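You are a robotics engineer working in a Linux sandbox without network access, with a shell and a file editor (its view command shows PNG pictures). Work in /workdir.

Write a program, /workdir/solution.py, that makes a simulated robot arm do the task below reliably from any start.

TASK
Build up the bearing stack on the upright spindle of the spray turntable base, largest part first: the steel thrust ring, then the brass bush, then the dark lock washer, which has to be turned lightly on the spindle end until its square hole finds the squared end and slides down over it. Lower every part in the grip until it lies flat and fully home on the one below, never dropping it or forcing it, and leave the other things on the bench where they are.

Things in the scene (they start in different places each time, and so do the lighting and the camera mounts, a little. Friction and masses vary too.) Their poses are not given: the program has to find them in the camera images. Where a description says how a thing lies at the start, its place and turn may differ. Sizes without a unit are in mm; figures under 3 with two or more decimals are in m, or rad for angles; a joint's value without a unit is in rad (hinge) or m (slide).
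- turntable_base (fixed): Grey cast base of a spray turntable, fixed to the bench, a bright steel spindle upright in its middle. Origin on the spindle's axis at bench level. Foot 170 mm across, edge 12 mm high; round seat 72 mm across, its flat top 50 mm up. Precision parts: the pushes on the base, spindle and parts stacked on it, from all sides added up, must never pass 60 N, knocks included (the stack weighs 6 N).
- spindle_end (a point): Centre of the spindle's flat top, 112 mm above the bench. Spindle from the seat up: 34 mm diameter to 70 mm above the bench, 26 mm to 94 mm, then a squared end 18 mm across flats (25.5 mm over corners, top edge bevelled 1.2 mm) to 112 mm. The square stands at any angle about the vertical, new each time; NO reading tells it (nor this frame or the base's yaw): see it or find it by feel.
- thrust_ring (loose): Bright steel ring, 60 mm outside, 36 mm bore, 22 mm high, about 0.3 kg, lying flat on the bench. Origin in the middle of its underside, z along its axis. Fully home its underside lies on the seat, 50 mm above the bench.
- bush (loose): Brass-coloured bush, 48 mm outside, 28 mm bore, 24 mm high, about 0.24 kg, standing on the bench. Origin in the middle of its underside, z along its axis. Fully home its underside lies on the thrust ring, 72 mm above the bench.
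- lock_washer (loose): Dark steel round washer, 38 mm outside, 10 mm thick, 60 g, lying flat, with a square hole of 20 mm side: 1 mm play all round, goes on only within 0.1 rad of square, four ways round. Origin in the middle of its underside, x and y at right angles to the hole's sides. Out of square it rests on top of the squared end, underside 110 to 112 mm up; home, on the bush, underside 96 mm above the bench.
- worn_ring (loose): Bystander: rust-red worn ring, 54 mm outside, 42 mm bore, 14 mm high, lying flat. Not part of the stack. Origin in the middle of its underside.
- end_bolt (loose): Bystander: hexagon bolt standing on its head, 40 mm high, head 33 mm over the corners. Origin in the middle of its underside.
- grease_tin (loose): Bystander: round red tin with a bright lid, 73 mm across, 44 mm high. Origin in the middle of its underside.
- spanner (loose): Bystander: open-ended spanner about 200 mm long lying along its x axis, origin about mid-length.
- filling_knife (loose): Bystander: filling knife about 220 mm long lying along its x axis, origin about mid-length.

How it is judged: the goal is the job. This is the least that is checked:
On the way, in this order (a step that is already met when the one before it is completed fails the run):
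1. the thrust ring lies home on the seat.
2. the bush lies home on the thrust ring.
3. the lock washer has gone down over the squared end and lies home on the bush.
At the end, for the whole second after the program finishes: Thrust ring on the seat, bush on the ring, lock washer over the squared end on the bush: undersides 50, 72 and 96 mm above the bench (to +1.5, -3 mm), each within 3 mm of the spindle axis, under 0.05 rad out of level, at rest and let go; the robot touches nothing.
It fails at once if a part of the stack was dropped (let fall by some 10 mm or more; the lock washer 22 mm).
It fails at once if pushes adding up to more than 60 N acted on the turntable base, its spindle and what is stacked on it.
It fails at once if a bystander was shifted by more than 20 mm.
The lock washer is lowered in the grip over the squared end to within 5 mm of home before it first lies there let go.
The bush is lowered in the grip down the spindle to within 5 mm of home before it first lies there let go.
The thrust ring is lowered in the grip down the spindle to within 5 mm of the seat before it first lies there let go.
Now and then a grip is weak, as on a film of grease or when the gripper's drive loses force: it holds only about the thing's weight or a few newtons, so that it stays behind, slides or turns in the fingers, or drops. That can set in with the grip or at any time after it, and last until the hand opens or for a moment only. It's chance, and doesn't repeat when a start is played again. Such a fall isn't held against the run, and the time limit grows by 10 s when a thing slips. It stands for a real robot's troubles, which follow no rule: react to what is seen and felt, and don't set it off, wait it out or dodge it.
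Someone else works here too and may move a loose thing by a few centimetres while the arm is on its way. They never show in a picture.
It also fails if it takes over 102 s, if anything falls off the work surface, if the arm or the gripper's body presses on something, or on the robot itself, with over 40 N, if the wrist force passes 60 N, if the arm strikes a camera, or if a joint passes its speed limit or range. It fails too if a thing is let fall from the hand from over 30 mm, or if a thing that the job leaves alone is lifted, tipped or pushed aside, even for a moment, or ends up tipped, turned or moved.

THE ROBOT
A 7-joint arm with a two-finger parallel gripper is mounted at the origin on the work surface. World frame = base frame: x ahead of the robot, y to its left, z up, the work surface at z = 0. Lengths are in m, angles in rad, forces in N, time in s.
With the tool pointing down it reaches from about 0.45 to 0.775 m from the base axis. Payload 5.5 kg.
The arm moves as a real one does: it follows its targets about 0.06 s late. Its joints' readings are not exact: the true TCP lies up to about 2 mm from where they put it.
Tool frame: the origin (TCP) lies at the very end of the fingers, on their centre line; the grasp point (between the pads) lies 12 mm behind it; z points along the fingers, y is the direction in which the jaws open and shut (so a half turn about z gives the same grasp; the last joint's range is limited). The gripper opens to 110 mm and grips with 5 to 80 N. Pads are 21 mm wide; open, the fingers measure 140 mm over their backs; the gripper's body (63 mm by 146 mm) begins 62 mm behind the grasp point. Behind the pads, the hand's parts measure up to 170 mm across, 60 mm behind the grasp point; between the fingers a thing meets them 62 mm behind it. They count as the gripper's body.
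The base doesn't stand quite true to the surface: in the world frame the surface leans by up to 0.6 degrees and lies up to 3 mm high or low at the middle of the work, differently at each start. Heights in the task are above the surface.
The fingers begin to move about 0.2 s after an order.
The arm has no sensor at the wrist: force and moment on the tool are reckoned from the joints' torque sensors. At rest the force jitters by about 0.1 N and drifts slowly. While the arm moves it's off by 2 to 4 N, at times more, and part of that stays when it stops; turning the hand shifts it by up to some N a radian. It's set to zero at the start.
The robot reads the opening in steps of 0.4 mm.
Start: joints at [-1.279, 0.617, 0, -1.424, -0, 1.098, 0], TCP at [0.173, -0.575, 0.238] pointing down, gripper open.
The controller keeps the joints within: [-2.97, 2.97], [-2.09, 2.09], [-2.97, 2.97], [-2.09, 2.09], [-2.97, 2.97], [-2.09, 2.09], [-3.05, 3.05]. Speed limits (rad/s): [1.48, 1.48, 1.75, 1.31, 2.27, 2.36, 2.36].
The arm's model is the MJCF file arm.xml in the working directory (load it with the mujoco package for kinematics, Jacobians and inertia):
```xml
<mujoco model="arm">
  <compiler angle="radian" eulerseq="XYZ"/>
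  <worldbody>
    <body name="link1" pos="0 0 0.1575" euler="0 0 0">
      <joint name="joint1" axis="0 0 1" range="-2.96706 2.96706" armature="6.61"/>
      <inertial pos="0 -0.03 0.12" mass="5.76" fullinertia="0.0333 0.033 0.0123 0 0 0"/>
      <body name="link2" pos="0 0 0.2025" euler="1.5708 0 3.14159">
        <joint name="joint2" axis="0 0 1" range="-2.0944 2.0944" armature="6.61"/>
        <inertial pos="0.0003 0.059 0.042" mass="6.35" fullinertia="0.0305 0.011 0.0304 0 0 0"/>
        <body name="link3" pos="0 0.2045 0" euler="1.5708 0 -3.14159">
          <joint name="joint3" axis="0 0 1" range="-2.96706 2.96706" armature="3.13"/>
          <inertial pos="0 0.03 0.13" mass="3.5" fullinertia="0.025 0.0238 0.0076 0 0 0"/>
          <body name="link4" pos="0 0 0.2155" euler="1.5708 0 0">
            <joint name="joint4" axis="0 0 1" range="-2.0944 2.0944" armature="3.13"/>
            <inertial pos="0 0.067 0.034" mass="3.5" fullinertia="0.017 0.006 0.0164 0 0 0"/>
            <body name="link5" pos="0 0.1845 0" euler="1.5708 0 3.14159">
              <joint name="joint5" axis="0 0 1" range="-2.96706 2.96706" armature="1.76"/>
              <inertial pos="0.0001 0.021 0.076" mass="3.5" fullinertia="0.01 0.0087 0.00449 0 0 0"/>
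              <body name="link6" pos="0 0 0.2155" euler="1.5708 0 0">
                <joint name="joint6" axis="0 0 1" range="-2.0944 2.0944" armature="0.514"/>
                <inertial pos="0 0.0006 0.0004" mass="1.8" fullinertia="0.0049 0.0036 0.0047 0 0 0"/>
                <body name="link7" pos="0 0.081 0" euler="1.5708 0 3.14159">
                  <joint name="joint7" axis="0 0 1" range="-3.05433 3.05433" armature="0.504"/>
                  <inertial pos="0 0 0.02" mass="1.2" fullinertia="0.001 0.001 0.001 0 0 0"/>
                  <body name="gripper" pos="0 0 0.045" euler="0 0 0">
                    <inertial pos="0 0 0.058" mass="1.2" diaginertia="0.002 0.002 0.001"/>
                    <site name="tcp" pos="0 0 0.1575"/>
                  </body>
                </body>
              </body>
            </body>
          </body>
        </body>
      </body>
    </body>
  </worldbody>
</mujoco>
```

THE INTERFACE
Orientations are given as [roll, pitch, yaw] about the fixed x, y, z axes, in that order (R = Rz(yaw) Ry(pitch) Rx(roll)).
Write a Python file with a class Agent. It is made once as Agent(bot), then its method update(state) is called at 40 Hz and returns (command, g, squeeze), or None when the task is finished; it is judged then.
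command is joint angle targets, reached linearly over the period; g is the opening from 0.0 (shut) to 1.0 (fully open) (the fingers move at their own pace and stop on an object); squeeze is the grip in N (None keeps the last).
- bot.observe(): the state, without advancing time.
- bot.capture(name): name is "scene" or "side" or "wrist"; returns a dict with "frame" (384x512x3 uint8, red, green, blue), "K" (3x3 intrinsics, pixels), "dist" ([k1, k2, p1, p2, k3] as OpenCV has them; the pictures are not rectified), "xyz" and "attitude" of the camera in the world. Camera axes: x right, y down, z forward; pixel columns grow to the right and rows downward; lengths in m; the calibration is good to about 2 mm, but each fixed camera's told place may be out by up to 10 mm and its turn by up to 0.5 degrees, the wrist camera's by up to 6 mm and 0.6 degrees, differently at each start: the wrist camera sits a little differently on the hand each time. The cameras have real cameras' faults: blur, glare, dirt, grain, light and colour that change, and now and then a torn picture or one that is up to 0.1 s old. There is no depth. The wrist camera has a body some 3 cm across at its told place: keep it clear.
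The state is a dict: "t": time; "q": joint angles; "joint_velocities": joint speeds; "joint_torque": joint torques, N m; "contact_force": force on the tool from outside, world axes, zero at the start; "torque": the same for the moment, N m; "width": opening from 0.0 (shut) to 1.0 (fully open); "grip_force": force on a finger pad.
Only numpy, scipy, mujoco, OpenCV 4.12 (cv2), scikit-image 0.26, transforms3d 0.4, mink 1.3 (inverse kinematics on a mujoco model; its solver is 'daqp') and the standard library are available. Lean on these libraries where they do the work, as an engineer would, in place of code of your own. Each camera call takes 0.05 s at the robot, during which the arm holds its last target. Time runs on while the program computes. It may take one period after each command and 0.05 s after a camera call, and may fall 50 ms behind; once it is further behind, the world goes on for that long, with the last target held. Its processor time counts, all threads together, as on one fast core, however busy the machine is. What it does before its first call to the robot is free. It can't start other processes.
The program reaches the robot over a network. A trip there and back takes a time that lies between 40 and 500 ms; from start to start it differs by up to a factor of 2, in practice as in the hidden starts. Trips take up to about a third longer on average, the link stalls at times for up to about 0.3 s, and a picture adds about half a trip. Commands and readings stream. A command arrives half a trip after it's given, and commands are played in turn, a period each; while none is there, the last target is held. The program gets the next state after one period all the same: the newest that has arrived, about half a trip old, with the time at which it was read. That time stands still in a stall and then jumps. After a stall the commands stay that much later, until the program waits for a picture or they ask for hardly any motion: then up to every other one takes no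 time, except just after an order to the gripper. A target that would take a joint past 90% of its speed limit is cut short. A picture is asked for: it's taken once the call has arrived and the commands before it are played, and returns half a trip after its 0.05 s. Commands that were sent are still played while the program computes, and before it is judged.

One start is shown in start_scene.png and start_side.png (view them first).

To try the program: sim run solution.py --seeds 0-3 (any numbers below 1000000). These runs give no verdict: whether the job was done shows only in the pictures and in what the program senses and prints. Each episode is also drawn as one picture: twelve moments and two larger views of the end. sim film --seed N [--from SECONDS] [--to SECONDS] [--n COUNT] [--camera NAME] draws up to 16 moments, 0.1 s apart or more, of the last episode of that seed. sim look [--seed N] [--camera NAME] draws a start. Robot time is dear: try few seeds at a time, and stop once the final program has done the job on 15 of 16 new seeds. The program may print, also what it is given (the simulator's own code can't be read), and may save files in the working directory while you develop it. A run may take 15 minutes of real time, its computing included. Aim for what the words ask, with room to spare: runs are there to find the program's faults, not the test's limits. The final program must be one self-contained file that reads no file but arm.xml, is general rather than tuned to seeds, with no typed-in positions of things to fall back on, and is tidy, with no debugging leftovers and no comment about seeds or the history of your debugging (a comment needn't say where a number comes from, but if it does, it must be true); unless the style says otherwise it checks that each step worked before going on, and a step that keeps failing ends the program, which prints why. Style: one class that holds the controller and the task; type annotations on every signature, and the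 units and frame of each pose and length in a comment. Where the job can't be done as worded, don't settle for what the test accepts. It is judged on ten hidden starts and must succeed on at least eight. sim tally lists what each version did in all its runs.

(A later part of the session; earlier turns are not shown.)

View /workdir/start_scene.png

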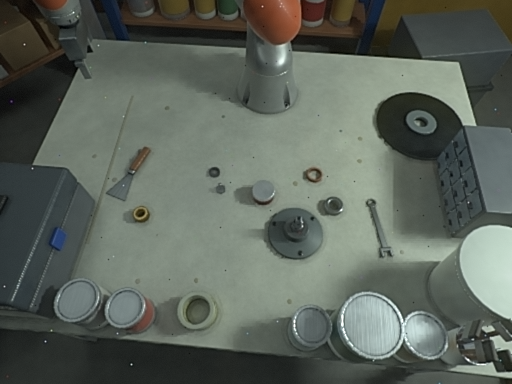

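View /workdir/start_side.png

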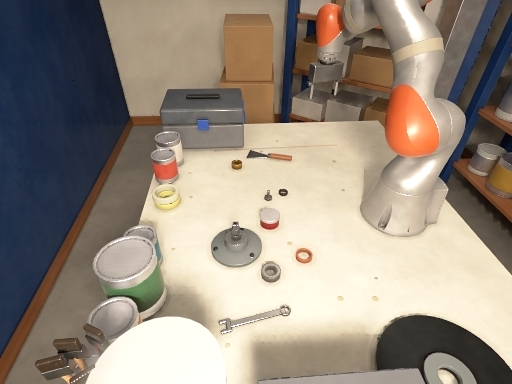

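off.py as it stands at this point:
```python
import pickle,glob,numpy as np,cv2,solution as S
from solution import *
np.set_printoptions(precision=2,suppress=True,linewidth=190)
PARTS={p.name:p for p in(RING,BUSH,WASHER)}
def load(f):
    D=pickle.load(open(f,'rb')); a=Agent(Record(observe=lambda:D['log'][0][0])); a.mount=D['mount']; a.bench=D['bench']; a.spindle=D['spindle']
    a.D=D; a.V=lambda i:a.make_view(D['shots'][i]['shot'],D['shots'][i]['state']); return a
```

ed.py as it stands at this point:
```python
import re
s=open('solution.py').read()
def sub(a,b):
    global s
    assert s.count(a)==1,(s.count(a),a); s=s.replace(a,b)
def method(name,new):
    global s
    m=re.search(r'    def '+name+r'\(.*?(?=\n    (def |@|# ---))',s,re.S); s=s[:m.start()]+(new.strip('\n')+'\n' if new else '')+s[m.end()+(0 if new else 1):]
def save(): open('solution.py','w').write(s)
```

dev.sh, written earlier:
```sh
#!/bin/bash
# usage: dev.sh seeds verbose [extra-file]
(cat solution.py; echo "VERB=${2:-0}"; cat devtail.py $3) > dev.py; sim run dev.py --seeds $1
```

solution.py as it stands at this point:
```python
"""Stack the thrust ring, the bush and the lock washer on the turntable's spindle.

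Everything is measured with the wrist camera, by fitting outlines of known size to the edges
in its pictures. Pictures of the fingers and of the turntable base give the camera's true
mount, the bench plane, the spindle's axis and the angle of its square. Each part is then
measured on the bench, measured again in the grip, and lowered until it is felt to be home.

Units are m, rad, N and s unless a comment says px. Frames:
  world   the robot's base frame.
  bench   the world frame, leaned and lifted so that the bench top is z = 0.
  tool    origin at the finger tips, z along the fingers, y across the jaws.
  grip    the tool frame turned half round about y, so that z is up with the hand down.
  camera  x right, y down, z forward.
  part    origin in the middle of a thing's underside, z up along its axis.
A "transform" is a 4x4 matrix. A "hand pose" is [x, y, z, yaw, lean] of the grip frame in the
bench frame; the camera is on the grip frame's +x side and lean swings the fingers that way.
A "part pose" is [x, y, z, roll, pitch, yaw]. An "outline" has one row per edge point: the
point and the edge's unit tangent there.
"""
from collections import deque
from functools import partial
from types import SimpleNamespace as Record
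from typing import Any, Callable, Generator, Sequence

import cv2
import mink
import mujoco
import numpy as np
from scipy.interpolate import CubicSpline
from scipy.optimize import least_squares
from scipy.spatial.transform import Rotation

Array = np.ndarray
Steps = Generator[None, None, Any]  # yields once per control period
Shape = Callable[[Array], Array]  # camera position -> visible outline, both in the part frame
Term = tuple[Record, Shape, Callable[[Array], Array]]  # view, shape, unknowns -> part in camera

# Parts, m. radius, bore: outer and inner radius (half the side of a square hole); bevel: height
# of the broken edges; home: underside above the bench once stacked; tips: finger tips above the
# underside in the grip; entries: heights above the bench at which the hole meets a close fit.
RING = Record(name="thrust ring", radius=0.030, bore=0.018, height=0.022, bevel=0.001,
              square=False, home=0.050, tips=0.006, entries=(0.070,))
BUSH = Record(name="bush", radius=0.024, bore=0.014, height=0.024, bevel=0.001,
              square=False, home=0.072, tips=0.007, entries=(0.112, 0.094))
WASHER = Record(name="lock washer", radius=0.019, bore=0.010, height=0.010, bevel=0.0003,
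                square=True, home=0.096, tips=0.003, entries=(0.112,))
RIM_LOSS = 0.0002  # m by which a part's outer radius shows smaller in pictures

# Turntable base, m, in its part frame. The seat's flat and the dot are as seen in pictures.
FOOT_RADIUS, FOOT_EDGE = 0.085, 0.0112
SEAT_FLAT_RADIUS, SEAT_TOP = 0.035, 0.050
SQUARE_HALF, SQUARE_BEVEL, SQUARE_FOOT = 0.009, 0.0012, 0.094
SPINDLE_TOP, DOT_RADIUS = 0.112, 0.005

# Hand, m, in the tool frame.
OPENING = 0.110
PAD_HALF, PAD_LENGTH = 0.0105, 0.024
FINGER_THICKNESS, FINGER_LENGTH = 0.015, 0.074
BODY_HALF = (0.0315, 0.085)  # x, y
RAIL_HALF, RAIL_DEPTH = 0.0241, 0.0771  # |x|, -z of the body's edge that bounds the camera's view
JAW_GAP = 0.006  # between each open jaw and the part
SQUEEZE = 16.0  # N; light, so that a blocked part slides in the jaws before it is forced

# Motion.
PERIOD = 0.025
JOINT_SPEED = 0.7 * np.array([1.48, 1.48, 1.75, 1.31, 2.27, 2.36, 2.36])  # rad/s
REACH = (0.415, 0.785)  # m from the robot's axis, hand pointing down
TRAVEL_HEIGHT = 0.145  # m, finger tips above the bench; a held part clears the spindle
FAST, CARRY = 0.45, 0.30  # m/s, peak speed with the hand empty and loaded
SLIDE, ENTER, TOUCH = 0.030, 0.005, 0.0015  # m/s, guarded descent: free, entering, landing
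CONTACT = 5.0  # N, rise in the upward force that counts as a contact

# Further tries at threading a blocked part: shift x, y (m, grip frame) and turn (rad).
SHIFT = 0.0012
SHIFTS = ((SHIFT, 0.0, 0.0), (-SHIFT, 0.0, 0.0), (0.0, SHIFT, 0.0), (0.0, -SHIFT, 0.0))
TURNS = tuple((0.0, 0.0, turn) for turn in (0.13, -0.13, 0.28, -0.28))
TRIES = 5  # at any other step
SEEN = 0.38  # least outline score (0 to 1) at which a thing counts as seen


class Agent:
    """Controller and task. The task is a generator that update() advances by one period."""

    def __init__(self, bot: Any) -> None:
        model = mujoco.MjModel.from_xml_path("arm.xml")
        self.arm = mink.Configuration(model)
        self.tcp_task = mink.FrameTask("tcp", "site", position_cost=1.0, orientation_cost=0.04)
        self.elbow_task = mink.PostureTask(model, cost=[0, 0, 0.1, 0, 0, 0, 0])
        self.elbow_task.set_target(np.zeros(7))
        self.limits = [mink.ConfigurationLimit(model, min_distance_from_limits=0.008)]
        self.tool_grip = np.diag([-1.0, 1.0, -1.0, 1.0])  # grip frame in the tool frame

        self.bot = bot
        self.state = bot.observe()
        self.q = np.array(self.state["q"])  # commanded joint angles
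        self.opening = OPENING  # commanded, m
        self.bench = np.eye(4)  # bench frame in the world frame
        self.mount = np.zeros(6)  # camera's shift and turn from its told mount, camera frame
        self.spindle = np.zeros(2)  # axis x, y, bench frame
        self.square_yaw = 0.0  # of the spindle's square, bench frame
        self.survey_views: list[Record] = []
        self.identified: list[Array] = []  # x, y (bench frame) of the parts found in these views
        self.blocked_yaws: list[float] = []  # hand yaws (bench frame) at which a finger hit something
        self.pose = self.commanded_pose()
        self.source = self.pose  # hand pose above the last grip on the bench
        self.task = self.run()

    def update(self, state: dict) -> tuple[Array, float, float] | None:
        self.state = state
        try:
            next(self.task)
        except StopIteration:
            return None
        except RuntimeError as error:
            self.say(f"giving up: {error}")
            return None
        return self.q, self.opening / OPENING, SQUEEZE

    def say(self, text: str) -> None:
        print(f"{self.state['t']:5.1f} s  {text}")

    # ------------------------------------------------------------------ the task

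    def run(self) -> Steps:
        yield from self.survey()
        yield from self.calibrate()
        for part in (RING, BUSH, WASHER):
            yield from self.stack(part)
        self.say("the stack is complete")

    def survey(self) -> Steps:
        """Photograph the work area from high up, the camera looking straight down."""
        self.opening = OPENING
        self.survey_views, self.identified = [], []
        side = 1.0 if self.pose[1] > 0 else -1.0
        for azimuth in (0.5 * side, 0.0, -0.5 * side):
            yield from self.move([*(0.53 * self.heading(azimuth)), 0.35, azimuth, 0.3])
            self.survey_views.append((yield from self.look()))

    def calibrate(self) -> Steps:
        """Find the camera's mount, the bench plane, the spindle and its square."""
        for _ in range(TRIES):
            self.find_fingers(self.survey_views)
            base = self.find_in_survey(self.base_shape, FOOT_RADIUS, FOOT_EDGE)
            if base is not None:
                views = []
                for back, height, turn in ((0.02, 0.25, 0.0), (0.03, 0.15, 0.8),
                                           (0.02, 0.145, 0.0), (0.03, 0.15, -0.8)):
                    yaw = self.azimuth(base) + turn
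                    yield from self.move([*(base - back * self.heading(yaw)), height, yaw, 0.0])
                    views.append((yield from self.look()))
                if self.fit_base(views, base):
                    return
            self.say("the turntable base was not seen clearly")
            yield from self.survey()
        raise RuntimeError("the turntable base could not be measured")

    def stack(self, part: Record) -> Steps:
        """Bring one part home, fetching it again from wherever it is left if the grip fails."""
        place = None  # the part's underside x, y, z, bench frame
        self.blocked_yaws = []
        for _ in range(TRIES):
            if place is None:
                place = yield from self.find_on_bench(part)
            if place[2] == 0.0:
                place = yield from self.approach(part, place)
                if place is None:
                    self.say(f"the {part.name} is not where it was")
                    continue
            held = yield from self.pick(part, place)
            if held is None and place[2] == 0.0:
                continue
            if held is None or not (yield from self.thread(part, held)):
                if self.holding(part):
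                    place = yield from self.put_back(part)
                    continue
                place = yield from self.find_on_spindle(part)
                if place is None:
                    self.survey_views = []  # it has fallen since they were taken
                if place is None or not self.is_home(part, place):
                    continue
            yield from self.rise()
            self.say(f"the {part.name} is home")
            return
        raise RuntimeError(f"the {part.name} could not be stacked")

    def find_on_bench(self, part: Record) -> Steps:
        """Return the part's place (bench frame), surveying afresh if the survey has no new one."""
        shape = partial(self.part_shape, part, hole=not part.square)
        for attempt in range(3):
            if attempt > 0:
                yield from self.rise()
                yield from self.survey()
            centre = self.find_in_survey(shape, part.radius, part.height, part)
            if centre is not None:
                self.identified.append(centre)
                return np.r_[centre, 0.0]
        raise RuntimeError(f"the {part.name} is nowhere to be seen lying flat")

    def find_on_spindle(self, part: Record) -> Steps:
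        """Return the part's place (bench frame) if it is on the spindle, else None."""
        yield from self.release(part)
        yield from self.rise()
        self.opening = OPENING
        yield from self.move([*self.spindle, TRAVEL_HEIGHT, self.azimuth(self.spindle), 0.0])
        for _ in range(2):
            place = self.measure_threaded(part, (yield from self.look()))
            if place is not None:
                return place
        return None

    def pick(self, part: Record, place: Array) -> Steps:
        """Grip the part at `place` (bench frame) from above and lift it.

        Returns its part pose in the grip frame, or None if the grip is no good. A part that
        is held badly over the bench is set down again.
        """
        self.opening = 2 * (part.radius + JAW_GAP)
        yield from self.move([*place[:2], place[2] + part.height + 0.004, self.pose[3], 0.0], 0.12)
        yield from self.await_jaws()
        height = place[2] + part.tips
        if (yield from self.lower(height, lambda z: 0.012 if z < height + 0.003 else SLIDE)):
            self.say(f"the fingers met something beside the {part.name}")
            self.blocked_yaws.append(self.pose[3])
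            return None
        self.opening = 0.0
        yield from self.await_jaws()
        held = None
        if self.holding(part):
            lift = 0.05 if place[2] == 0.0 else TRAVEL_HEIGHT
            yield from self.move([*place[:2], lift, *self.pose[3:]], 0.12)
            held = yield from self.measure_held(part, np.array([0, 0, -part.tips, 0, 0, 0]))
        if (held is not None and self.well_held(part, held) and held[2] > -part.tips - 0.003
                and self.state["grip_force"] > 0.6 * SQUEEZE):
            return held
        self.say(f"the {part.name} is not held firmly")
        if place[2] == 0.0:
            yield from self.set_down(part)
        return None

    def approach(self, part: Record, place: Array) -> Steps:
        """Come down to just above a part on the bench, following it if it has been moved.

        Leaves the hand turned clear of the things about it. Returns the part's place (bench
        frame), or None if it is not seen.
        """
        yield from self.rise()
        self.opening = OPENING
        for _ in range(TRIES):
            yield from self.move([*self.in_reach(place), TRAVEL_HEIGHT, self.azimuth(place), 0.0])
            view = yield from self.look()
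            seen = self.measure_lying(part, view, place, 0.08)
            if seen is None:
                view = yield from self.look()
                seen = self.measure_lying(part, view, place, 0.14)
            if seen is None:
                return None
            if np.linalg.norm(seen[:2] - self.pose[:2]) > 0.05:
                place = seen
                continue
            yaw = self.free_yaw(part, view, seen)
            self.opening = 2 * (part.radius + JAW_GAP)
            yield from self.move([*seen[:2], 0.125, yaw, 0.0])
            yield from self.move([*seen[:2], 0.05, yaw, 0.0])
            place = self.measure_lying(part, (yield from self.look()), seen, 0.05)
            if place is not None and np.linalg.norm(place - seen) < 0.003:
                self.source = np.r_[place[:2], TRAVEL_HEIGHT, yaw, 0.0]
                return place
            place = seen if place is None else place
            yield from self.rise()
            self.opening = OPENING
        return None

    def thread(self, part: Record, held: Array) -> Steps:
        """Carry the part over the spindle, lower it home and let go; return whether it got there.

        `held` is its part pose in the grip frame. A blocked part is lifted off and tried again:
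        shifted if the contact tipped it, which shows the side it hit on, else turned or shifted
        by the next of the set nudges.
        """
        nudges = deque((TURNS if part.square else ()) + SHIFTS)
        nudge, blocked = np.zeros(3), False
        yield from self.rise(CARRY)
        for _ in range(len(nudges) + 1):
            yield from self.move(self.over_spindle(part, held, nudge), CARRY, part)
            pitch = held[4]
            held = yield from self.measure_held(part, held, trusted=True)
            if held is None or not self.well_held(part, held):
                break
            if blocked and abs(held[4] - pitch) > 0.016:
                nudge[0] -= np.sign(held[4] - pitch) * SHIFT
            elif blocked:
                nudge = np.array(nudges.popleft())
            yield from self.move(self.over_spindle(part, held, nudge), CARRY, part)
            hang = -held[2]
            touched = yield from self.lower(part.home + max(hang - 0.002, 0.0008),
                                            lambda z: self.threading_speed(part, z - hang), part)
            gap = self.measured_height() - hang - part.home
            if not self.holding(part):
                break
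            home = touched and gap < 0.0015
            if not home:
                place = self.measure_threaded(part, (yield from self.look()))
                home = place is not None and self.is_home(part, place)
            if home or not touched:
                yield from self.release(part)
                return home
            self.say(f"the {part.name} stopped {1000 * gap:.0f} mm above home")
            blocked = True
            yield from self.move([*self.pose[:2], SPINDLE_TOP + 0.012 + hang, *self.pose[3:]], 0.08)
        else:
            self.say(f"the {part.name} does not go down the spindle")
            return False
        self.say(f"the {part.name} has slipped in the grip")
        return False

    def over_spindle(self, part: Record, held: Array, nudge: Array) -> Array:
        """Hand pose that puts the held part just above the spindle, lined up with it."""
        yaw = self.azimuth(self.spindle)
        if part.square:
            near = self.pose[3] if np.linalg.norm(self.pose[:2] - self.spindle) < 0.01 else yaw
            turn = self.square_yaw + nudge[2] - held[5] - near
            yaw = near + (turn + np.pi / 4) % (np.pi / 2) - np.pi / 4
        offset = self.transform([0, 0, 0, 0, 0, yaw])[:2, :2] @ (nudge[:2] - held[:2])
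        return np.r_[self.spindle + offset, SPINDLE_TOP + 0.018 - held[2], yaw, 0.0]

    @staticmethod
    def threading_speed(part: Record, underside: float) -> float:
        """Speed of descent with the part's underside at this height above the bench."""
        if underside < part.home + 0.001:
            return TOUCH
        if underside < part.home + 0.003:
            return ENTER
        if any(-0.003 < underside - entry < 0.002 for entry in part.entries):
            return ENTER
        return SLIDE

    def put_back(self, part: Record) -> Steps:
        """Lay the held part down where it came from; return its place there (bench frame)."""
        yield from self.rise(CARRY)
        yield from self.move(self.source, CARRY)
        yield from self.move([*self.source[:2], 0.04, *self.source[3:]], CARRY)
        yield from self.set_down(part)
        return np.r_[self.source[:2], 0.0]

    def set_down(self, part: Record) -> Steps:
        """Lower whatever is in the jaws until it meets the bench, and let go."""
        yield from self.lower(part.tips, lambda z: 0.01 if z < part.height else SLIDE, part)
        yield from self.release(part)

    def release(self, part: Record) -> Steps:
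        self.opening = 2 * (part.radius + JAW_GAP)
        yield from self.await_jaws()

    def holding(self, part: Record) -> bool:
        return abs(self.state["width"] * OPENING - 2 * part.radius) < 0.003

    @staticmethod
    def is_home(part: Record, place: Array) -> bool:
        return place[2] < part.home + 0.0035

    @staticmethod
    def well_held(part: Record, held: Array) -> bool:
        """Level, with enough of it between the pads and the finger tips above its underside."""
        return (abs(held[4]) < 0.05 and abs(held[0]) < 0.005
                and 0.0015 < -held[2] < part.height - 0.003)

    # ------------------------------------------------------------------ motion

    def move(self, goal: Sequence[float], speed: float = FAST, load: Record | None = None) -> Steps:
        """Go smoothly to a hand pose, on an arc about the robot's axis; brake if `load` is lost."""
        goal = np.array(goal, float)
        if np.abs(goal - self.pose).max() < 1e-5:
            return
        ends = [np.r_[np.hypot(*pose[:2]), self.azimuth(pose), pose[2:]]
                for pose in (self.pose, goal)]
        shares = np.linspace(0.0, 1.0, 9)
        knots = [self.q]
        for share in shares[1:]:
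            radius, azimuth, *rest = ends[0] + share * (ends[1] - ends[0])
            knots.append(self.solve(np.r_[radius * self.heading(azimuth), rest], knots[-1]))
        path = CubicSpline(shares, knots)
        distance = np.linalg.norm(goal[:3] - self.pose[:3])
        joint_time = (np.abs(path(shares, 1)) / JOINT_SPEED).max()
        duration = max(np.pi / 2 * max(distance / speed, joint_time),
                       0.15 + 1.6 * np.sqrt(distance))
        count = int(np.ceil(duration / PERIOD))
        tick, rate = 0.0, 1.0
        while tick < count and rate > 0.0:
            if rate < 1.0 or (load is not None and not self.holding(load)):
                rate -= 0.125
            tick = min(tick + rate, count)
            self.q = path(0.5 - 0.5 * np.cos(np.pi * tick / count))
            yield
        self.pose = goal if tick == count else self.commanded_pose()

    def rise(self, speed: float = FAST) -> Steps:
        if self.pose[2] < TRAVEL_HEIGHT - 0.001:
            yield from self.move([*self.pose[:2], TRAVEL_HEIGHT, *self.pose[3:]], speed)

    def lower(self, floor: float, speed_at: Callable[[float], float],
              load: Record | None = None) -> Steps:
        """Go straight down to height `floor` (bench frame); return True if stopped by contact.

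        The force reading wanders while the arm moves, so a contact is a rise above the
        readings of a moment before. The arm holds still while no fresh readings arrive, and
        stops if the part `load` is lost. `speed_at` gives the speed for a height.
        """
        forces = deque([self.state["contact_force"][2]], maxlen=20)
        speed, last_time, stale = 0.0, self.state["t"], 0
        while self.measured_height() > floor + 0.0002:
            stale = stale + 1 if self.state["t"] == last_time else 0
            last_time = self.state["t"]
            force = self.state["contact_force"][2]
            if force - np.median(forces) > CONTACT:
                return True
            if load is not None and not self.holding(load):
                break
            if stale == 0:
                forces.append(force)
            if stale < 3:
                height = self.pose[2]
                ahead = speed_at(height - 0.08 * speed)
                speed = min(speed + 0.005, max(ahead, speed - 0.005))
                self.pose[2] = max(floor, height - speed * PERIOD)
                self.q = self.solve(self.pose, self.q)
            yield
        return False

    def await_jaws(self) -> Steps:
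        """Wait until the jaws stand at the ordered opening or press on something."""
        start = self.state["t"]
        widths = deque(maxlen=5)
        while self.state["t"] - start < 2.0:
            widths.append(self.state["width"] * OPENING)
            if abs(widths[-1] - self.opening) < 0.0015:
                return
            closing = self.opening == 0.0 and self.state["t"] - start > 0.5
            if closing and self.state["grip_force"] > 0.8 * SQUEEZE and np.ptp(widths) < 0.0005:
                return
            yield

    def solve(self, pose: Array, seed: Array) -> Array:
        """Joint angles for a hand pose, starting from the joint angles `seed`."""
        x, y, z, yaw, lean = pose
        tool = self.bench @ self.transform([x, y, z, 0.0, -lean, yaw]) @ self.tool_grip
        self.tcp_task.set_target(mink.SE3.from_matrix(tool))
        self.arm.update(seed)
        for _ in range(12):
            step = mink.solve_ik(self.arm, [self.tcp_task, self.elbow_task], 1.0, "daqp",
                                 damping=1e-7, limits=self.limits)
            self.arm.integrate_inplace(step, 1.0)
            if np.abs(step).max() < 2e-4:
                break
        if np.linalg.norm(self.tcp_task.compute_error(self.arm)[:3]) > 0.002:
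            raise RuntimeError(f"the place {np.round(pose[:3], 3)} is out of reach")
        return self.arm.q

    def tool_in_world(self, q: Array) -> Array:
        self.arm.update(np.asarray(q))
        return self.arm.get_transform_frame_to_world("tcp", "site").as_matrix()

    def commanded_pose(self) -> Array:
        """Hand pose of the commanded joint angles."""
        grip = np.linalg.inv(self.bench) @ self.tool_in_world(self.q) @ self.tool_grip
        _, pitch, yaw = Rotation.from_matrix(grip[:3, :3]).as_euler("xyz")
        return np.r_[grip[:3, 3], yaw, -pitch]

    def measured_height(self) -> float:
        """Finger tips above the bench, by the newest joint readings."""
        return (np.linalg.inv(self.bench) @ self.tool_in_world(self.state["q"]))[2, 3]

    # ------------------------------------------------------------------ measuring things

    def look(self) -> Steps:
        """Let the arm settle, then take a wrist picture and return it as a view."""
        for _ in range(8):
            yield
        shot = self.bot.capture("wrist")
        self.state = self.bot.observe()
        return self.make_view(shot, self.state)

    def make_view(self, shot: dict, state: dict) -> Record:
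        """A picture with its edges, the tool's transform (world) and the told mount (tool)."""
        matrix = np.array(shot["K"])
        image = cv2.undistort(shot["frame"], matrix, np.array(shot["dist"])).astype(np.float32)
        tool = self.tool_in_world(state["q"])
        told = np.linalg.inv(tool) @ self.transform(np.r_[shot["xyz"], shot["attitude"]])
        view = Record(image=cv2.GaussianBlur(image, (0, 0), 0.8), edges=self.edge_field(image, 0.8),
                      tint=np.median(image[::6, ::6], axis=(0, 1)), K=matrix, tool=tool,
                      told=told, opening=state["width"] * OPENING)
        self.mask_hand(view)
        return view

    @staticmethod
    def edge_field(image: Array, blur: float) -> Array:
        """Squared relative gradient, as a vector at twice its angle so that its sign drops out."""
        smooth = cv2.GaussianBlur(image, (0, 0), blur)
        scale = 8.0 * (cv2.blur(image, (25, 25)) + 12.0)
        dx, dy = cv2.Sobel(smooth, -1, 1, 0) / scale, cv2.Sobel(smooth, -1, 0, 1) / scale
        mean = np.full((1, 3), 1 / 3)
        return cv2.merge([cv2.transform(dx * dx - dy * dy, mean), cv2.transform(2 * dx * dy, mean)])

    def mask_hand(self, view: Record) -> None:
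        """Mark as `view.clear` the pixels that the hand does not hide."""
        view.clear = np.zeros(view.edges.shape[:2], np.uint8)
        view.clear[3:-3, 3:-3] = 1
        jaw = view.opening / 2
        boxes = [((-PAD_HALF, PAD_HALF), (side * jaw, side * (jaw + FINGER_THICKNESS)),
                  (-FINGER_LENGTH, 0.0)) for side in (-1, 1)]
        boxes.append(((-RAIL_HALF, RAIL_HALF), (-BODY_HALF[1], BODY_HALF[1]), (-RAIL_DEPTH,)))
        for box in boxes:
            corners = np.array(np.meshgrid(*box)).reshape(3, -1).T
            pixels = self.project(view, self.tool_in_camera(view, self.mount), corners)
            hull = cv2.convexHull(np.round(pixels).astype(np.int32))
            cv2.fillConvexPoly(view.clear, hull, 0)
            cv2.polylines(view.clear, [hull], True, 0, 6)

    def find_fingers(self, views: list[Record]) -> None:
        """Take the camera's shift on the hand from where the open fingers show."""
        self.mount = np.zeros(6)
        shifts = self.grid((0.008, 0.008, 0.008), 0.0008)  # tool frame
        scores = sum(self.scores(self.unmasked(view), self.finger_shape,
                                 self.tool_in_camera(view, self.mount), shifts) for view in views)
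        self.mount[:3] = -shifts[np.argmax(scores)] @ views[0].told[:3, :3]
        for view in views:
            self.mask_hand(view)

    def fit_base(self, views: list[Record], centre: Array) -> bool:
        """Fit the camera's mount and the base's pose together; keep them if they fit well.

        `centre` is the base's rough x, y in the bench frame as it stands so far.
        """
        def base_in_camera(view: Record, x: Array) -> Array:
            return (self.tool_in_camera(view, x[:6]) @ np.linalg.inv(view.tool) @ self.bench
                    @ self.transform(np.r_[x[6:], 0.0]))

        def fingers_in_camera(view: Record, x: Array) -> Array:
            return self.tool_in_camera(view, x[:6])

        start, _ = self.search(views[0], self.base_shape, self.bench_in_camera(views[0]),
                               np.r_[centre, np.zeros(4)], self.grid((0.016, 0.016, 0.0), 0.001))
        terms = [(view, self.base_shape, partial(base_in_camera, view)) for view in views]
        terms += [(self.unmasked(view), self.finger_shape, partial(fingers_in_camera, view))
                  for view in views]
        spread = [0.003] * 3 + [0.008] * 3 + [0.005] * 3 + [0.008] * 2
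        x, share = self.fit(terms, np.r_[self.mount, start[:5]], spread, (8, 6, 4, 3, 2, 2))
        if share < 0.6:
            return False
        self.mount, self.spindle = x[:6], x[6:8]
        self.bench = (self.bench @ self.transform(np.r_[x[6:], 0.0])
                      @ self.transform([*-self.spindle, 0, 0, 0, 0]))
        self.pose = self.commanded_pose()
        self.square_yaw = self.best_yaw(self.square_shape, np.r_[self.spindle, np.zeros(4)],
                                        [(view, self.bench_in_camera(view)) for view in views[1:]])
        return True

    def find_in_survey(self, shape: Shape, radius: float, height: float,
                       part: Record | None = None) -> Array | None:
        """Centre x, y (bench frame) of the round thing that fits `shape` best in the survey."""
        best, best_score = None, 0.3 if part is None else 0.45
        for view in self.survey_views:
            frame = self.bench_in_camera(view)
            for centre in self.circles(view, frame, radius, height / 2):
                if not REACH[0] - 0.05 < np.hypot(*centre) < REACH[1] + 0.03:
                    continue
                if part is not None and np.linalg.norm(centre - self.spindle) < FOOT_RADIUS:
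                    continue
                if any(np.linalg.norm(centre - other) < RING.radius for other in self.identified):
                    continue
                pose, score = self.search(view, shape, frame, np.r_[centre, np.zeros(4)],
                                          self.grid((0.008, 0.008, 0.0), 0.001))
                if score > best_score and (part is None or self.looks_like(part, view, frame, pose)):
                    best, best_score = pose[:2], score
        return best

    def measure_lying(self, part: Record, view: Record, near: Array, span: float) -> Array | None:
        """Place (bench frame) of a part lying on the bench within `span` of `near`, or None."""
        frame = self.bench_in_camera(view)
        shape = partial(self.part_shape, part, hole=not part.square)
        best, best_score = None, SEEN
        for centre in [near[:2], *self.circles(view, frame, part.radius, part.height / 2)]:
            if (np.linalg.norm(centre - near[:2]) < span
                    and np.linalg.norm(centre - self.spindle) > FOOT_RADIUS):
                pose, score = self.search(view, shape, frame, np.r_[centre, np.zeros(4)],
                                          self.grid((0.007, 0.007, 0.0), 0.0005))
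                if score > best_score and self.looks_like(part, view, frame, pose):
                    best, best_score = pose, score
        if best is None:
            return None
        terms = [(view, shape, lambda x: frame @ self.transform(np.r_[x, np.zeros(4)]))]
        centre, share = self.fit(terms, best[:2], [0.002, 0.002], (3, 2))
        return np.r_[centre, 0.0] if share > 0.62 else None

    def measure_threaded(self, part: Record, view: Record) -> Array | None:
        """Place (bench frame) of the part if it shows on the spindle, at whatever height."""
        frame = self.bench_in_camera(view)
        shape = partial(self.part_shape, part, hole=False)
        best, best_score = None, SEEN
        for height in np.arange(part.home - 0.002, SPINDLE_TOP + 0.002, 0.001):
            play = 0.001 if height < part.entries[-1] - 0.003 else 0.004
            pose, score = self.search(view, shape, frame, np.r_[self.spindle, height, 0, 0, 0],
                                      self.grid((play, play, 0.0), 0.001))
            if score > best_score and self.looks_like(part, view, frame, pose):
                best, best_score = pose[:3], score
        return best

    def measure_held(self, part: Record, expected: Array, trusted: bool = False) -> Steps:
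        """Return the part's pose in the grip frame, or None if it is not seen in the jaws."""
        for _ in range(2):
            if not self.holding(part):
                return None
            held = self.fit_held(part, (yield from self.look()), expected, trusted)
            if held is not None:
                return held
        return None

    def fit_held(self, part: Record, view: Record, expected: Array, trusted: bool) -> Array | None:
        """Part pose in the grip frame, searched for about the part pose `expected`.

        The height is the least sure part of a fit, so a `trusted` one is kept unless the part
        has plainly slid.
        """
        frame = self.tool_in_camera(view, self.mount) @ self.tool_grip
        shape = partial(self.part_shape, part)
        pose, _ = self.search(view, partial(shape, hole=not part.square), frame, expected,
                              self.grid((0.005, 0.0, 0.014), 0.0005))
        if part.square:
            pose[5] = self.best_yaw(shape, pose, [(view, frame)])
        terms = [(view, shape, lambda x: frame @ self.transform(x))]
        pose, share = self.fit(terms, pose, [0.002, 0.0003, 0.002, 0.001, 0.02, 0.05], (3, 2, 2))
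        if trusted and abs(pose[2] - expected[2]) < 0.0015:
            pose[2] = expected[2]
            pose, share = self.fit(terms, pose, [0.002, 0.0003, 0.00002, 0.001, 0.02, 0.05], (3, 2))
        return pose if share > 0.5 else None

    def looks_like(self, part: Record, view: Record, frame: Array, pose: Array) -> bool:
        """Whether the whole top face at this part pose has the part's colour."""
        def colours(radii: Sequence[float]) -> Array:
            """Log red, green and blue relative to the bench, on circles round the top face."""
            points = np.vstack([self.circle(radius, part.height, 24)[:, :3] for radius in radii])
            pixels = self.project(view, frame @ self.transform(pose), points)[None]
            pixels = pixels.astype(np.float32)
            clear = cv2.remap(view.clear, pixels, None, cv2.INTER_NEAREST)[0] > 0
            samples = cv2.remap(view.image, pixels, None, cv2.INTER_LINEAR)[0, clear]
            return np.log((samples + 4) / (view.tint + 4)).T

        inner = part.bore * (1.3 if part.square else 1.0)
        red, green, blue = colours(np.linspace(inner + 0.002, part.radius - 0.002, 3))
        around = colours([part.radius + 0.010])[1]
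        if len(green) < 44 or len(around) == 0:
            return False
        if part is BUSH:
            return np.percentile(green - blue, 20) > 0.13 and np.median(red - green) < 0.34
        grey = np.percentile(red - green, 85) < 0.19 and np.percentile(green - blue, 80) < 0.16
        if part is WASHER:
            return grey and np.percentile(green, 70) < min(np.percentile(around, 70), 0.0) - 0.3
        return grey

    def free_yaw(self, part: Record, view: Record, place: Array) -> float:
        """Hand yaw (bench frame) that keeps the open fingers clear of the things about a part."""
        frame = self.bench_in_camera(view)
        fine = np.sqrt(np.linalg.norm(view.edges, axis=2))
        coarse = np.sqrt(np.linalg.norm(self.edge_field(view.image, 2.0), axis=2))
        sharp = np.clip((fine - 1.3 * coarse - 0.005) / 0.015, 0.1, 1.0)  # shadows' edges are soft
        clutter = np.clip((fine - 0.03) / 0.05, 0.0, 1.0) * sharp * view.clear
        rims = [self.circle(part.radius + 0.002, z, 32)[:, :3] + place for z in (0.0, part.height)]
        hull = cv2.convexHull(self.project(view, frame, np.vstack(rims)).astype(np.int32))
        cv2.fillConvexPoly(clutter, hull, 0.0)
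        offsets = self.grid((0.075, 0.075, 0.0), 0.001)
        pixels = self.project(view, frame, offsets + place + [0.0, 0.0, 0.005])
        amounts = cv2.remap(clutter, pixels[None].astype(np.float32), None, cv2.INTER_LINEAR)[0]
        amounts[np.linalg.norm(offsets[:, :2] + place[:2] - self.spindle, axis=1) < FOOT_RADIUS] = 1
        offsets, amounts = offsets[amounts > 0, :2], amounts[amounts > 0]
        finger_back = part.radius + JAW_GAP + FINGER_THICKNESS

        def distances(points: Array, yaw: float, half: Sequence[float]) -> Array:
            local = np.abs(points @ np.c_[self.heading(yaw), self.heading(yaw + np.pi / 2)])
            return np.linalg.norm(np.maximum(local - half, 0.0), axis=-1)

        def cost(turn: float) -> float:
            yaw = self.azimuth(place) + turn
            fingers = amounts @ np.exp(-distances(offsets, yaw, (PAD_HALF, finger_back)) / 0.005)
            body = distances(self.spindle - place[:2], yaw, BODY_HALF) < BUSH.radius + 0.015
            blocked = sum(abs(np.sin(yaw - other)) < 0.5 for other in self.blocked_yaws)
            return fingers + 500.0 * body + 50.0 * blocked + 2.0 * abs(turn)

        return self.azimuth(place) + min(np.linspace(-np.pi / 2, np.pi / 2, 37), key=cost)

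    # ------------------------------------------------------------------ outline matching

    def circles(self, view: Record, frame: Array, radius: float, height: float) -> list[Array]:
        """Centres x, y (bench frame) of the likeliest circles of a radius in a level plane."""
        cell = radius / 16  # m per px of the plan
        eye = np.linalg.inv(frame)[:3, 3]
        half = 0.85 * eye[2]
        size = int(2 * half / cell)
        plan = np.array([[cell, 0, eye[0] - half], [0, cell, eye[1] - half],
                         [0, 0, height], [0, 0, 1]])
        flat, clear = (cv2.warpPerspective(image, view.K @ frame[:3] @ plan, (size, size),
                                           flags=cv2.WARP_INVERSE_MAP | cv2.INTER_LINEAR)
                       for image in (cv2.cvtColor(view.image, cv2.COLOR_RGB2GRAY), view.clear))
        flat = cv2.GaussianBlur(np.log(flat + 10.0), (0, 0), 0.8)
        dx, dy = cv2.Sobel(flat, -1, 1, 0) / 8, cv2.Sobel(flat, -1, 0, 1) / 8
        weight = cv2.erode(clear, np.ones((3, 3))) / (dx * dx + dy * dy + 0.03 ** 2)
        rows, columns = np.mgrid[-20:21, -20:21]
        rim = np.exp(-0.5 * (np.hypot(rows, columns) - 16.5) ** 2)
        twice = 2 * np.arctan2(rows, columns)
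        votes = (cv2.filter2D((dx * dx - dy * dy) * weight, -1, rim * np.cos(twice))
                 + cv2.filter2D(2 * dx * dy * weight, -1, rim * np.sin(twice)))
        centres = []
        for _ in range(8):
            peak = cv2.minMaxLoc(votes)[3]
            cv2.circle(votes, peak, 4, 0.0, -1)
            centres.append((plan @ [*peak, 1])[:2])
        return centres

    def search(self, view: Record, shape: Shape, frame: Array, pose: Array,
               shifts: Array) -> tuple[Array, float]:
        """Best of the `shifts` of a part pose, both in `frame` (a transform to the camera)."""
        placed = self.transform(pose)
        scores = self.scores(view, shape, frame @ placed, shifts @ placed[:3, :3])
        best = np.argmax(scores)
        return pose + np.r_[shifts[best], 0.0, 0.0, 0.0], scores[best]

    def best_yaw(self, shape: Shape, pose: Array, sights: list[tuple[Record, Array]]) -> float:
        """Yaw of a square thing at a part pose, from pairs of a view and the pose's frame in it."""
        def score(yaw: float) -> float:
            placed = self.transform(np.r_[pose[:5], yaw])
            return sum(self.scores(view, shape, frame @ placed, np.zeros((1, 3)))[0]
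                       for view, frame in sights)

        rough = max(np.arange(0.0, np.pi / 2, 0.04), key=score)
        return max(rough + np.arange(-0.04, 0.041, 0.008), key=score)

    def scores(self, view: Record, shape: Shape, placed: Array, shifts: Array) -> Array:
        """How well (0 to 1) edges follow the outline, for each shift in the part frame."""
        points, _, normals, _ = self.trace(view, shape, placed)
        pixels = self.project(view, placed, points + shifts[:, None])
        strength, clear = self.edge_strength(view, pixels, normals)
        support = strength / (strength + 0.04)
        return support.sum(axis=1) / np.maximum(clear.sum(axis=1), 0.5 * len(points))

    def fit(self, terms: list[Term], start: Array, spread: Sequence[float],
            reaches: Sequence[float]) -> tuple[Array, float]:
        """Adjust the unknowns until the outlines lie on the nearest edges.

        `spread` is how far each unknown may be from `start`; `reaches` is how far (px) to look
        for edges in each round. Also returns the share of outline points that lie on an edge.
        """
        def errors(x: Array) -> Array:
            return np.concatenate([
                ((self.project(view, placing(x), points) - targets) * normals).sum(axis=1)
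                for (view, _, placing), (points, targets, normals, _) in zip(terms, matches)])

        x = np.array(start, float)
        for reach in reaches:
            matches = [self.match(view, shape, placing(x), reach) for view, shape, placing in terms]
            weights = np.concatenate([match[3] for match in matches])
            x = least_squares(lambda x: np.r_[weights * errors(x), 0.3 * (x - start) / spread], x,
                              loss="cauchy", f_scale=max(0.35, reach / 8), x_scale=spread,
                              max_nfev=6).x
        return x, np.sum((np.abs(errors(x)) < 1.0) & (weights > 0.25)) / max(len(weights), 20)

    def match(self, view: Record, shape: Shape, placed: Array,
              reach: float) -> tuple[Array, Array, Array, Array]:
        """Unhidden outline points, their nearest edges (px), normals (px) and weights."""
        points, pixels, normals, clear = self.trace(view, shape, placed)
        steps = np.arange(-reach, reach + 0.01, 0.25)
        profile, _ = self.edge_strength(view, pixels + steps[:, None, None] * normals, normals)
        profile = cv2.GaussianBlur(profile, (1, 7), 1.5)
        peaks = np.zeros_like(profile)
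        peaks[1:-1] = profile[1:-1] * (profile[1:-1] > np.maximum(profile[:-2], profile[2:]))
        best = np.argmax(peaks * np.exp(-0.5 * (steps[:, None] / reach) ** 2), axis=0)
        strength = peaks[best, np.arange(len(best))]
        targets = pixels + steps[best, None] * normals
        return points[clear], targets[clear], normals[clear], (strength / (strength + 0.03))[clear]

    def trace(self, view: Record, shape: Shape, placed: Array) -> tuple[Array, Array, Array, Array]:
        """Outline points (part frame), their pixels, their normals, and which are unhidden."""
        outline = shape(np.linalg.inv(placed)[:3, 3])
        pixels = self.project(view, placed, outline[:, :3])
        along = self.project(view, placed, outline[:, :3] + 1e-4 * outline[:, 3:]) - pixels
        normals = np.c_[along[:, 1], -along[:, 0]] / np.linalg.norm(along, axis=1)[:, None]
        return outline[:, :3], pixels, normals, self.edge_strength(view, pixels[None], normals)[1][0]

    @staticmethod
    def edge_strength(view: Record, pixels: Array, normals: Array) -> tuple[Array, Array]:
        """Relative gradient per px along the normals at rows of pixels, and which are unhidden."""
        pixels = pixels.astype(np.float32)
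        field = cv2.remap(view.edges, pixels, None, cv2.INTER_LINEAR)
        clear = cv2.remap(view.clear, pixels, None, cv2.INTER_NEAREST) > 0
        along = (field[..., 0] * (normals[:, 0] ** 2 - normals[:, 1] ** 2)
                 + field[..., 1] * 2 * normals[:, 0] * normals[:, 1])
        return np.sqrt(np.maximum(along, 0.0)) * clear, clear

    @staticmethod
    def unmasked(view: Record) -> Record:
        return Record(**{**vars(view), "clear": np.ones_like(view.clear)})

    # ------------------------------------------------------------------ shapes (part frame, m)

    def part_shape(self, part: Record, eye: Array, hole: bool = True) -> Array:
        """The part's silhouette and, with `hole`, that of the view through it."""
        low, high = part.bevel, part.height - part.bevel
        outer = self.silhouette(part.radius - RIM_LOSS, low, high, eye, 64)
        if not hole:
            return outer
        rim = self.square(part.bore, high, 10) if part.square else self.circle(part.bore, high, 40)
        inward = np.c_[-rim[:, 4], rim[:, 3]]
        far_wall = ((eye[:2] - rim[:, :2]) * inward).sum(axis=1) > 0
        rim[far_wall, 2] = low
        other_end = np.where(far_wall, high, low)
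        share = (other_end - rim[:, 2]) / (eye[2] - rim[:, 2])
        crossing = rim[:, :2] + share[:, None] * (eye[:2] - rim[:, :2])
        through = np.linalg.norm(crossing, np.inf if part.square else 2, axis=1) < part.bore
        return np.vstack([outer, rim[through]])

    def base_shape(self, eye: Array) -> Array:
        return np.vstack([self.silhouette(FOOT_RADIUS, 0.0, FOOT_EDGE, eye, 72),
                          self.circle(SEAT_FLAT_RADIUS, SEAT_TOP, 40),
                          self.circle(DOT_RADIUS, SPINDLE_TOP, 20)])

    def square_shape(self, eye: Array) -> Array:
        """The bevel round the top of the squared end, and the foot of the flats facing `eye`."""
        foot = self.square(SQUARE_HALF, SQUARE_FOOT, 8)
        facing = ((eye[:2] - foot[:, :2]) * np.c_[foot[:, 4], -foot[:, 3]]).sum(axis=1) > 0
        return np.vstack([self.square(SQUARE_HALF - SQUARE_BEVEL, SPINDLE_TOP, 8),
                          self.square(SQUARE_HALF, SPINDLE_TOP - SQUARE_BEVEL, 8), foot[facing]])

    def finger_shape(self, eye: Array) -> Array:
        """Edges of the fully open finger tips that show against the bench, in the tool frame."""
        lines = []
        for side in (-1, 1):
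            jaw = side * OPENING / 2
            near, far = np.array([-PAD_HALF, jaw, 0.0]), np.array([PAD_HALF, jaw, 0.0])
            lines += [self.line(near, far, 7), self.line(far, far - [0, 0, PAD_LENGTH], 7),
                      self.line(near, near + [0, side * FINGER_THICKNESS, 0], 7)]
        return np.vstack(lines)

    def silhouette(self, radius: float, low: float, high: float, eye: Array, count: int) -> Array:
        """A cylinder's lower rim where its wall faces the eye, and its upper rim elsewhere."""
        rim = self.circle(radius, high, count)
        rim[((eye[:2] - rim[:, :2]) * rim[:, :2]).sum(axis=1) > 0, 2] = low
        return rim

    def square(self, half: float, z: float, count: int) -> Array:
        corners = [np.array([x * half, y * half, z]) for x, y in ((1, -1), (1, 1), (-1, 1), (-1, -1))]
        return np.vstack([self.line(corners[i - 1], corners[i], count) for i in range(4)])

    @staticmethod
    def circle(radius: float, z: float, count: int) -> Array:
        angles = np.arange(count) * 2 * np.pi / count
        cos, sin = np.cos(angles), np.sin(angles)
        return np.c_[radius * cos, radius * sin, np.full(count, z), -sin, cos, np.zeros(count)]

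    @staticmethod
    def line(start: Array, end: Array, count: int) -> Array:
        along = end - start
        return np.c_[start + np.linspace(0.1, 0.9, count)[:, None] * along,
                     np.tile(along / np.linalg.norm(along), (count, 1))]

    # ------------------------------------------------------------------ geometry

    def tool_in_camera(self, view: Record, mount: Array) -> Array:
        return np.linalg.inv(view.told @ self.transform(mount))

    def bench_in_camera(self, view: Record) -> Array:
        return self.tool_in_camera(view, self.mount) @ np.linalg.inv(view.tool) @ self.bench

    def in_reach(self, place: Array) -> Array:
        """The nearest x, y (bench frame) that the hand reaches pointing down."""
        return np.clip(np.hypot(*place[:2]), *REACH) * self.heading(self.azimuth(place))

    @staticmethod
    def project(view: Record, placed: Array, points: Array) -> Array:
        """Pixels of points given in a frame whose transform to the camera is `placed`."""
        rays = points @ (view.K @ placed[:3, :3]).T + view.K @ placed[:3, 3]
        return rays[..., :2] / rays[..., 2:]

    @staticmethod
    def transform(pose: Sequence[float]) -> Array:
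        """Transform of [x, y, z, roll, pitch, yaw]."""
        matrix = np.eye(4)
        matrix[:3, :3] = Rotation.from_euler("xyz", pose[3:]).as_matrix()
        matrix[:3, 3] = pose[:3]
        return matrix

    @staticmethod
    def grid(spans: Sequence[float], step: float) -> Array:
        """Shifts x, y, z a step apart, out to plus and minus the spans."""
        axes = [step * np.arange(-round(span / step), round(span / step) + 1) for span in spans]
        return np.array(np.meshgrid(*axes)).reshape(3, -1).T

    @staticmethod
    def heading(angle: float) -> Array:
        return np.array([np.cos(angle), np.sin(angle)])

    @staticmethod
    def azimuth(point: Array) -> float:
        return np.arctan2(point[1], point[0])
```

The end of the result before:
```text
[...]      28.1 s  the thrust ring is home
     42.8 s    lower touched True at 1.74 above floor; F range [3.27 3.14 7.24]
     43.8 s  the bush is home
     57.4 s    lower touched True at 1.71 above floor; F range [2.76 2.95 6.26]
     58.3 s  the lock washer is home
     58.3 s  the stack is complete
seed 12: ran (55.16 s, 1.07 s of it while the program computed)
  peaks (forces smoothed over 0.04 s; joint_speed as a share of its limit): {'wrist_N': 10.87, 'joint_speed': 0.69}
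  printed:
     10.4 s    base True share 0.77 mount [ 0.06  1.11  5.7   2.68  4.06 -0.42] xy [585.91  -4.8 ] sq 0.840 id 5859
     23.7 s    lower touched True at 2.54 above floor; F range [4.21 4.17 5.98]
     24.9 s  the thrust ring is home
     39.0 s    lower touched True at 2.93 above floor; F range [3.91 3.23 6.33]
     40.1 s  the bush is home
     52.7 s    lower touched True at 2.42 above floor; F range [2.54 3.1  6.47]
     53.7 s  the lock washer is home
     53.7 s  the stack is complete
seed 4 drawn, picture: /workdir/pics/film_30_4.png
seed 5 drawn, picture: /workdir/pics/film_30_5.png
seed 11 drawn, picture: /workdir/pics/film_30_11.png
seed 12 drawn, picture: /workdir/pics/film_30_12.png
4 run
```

```bash
cd /workdir; python - <<'E'
from off import *
R=[]
for f in glob.glob('data/r_*'):
  D=pickle.load(open(f,'rb')); F=np.array([l[0]['contact_force'][2] for l in D['log']]); 
  for n0,n1,r in D['ev']:
    pick=D['log'][n0][2]>0; e=n1 if pick else n1-45
    s=[F[i]-np.median(F[max(n0,i-20):i]) for i in range(n0+1,e)]
    if s: R.append((pick,max(s),np.argmax(s),max(s[8:] or [0])))
R=np.array(R)
for k in(1,0):
  X=R[R[:,0]==k]; print(k,len(X)); print(X[np.argsort(-X[:,1])[:8]].T, np.sort(X[:,3])[-6:])
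E
python - <<'E'
from ed import *
method('measure_held','''
    def measure_held(self, part: Record, expected: Array, trusted: bool = False) -> Steps:
        """Return the part's pose in the grip frame, or None if it is not seen in the jaws.

        A pose far from the part pose `expected` is checked in a further picture.
        """
        held, previous = None, expected
        for _ in range(3):
            if not self.holding(part):
                return None
            held = self.fit_held(part, (yield from self.look()), expected, trusted)
            if held is not None:
                if np.all(np.abs(held - previous)[:3] < [0.001, 0.0006, 0.002]):
                    break
                previous = held
        return held
''')
method('stack','''
    def stack(self, part: Record) -> Steps:
        """Bring one part home, fetching it again from wherever it is left if the grip fails."""
        place = None  # the part's underside x, y, z, bench frame; z is 0 on the bench
        self.blocked_yaws = []
        for _ in range(TRIES):
            if place is None:
                place = yield from self.find_on_bench(part)
            on_bench = place[2] == 0.0
            if on_bench:
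                place = yield from self.approach(part, place)
                if place is None:
                    self.say(f"the {part.name} is not where it was")
                    continue
            held = yield from self.pick(part, place)
            if held is None and on_bench:
                yield from self.set_down(part)
                continue
            home = held is not None and (yield from self.thread(part, held))
            if not home:
                place = yield from self.recover(part)
                home = place is not None and self.is_home(part, place)
            if home:
                yield from self.rise()
                self.say(f"the {part.name} is home")
                return
        raise RuntimeError(f"the {part.name} could not be stacked")

    def recover(self, part: Record) -> Steps:
        """Empty the hand after a failed try; return the part's place (bench frame), if known."""
        if self.holding(part):
            return (yield from self.put_back(part))
        yield from self.release(part)
        place = None
        if np.linalg.norm(self.pose[:2] - self.spindle) < part.radius:
            place = yield from self.find_on_spindle(part)
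        if place is None:
            self.survey_views = []  # the part has fallen since they were taken
        return place
''')
sub('''        yield from self.release(part)
        yield from self.rise()
        self.opening = OPENING
''','''        yield from self.rise()
        self.opening = OPENING
''')
sub('''        Returns its part pose in the grip frame, or None if the grip is no good. A part that
        is held badly over the bench is set down again.
''','''        Returns its part pose in the grip frame, or None if the grip is no good.
''')
sub('''        if place[2] == 0.0:
            yield from self.set_down(part)
        return None''','''        return None''')
sub('''        yield from self.lower(part.tips, lambda z: 0.01 if z < part.height else SLIDE, part)
''','''        if self.holding(part):
            yield from self.lower(part.tips, lambda z: 0.01 if z < part.height else SLIDE, part)
''')
sub("# hand yaws (bench frame) at which a finger hit something","# hand yaws (bench frame) that met an obstacle")
sub('''                if score > best_score and (part is None or self.looks_like(part, view, frame, pose)):
                    best, best_score = pose[:2], score
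''','''                if score <= best_score:
                    continue
                if part is None or self.looks_like(part, view, frame, pose):
                    best, best_score = pose[:2], score
''')
sub('''        return outline[:, :3], pixels, normals, self.edge_strength(view, pixels[None], normals)[1][0]
''','''        _, clear = self.edge_strength(view, pixels[None], normals)
        return outline[:, :3], pixels, normals, clear[0]
''')
sub('''[np.array([x * half, y * half, z]) for x, y in ((1, -1), (1, 1), (-1, 1), (-1, -1))]''','''np.c_[half * np.array([[1, -1], [1, 1], [-1, 1], [-1, -1]]), np.full(4, z)]''')
sub("# Turntable base, m, in its part frame. The seat's flat and the dot are as seen in pictures.","# Turntable base, m, in its part frame. The foot's edge, the seat's flat and the dark dot on the\n# spindle's end have the sizes at which they show in pictures.")
save()
E
```

```text
1 42
[[ 1.    1.    1.    1.    1.    1.    1.    1.  ]
 [ 3.89  3.48  3.25  2.89  2.57  2.57  2.38  2.36]
 [ 0.    9.    7.    1.   13.    8.    8.   13.  ]
 [ 1.57  3.48  3.13  2.46  2.57  2.57  2.38  2.36]] [2.38 2.46 2.57 2.57 3.13 3.48]
0 39
[[  0.     0.     0.     0.     0.     0.     0.     0.  ]
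 [  4.3    3.87   2.94   2.62   2.52   2.47   2.24   2.22]
 [116.    77.    74.   140.   156.    29.    74.    47.  ]
 [  4.3    3.87   2.94   2.62   2.52   2.47   2.24   2.22]] [2.47 2.52 2.62 2.94 3.87 4.3 ]
```

```bash
cd /workdir; python - <<'E'
from ed import *
sub("            if force - np.median(forces) > CONTACT:","            if force - np.median(forces) > CONTACT + WANDER * speed_at(self.pose[2]):")
sub("counts as a contact\n","counts as a contact\nWANDER = 70.0  # N per m/s, added to that because the reading is rougher at speed\n")
save()
E
cat > drop.py <<'E'

Dev=Agent
CASE={6339:(WASHER,.01,.119),6373:(RING,.01,.080)}
class Agent(Dev):
    done=False; part=None; until=-1; case=('',)
    def fit_base(s,v,c):
        r=super().fit_base(v,c); k=int(s.spindle[0]*1e4); s.case=CASE[min(CASE,key=lambda j:abs(j-k))]; return r
    def over_spindle(s,p,h,n):
        P=super().over_spindle(p,h,n)
        if p is s.case[0] and not s.done:
            if p is WASHER: P[3]+=.5
            else: P[0]+=.0035
        return P
    def thread(s,p,h):
        s.part=p; r=yield from super().thread(p,h); s.part=None; return r
    def update(s,st):
        r=super().update(st)
        if r is None: return r
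        if s.part is s.case[0] and not s.done:
            P=s.commanded_pose()
            if np.linalg.norm(P[:2]-s.spindle)<s.case[1] and P[2]<s.case[2]: s.done=True; s.until=st['t']+.3; s.say('  DROP')
        if st['t']<s.until: return r[0],(2*s.case[0].radius+.003)/OPENING,r[2]
        return r
E
./dev.sh 8,11 1 drop.py | grep -v lying
```

```text
seed 8: ran (64.82 s, 1.06 s of it while the program computed)
  peaks (forces smoothed over 0.04 s; joint_speed as a share of its limit): {'wrist_N': 9.83, 'joint_speed': 0.69}; upsets: ['thrust_ring was moved 16 mm at 10.7 s']
  printed:
     10.0 s    base True share 0.90 mount [ 2.58 -1.47  2.55  2.67 -3.37 -5.  ] xy [633.94  39.55] sq 1.048 id 6339
     15.7 s    lower touched False at 0.01 above floor; F range [2.38 2.18 5.15]
     17.2 s    [9] held [  0.06  -0.05  -5.82   0.24   6.39 -15.48] share 0.84
     19.6 s    [10] held [ -0.02  -0.16  -8.15   0.21  -4.16 -15.97] share 0.93
     20.1 s    [11] held [ -0.01  -0.04  -8.13   0.18  -4.91 -15.9 ] share 0.90
     25.3 s    lower touched True at 2.16 above floor; F range [3.93 3.27 7.09]
     26.3 s  the thrust ring is home
     32.0 s    lower touched False at 0.07 above floor; F range [1.67 2.54 3.2 ]
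     33.5 s    [14] held [ 0.09 -0.08 -8.06  0.24  2.89 -1.64] share 0.99
     36.1 s    [15] held [  0.    -0.02  -8.06  -0.07   5.51 -59.6 ] share 0.97
     41.4 s    lower touched True at 1.95 above floor; F range [2.76 3.46 6.01]
     42.4 s  the bush is home
     47.3 s    lower touched False at -0.01 above floor; F range [1.93 2.02 3.74]
     48.9 s    [18] held [ -0.34  -0.02  -3.62  -0.32  -3.77 957.61] share 1.00
     51.4 s    [19] held [ -0.24   0.17  -3.63  -0.78  -6.09 953.54] share 0.91
     52.2 s    DROP
     52.7 s    lower touched False at 18.94 above floor; F range [2.17 2.63 2.56]
     52.7 s  the lock washer has slipped in the grip
     54.6 s    [20] on spindle [ 0.  0. 16.]
     56.0 s    lower touched False at 0.10 above floor; F range [1.49 1.65 2.08]
     57.4 s    [21] held [  -0.61   -0.06   -3.73   -0.96   -0.56 1482.45] share 0.96
     58.3 s    [22] held [  -0.59   -0.03   -3.73   -2.21   -8.94 1489.1 ] share 0.99
     62.4 s    lower touched True at 1.29 above floor; F range [5.22 2.97 5.44]
     63.4 s  the lock washer is home
     63.4 s  the stack is complete
seed 11: ran (57.82 s, 0.97 s of it while the program computed)
  peaks (forces smoothed over 0.04 s; joint_speed as a share of its limit): {'wrist_N': 10.84, 'joint_speed': 0.7}
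  printed:
     10.4 s    base True share 0.90 mount [-0.43 -3.76 -1.47  2.59 -7.67 -1.69] xy [ 637.34 -106.54] sq 0.240 id 6373
     16.4 s    lower touched False at 0.05 above floor; F range [2.69 3.02 3.15]
     17.9 s    [9] held [ 0.21  0.14 -5.65 -0.42 -0.75 -0.81] share 0.91
     21.6 s    [10] held [ 0.23 -0.15 -5.65 -0.34 -7.35 -1.83] share 0.89
     23.7 s    DROP
     24.2 s    lower touched False at 23.51 above floor; F range [3.02 3.73 4.36]
     24.2 s  the thrust ring has slipped in the grip
     26.0 s    [11] on spindle [ 0. -1. -2.]
     26.0 s  the thrust ring is home
     30.9 s    lower touched False at 0.17 above floor; F range [3.46 2.16 2.67]
     32.4 s    [14] held [-0.34 -0.01 -7.74  0.06  2.84 -0.47] share 1.00
     35.4 s    [15] held [-0.31  0.09 -7.75  0.34  3.19 35.51] share 0.99
     40.9 s    lower touched True at 1.73 above floor; F range [2.9  3.34 6.57]
     41.9 s  the bush is home
     47.1 s    lower touched False at 0.17 above floor; F range [2.04 2.29 3.82]
     48.6 s    [18] held [   0.06    0.05   -3.02    0.17   -5.83 1535.36] share 0.99
     51.5 s    [19] held [   0.12    0.03   -3.03   -0.27   -7.84 1537.12] share 0.88
     55.5 s    lower touched True at 1.74 above floor; F range [2.94 2.32 6.83]
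     56.4 s  the lock washer is home
     56.4 s  the stack is complete
seed 8 drawn, picture: /workdir/pics/film_32_8.png
seed 11 drawn, picture: /workdir/pics/film_32_11.png
2 run
```

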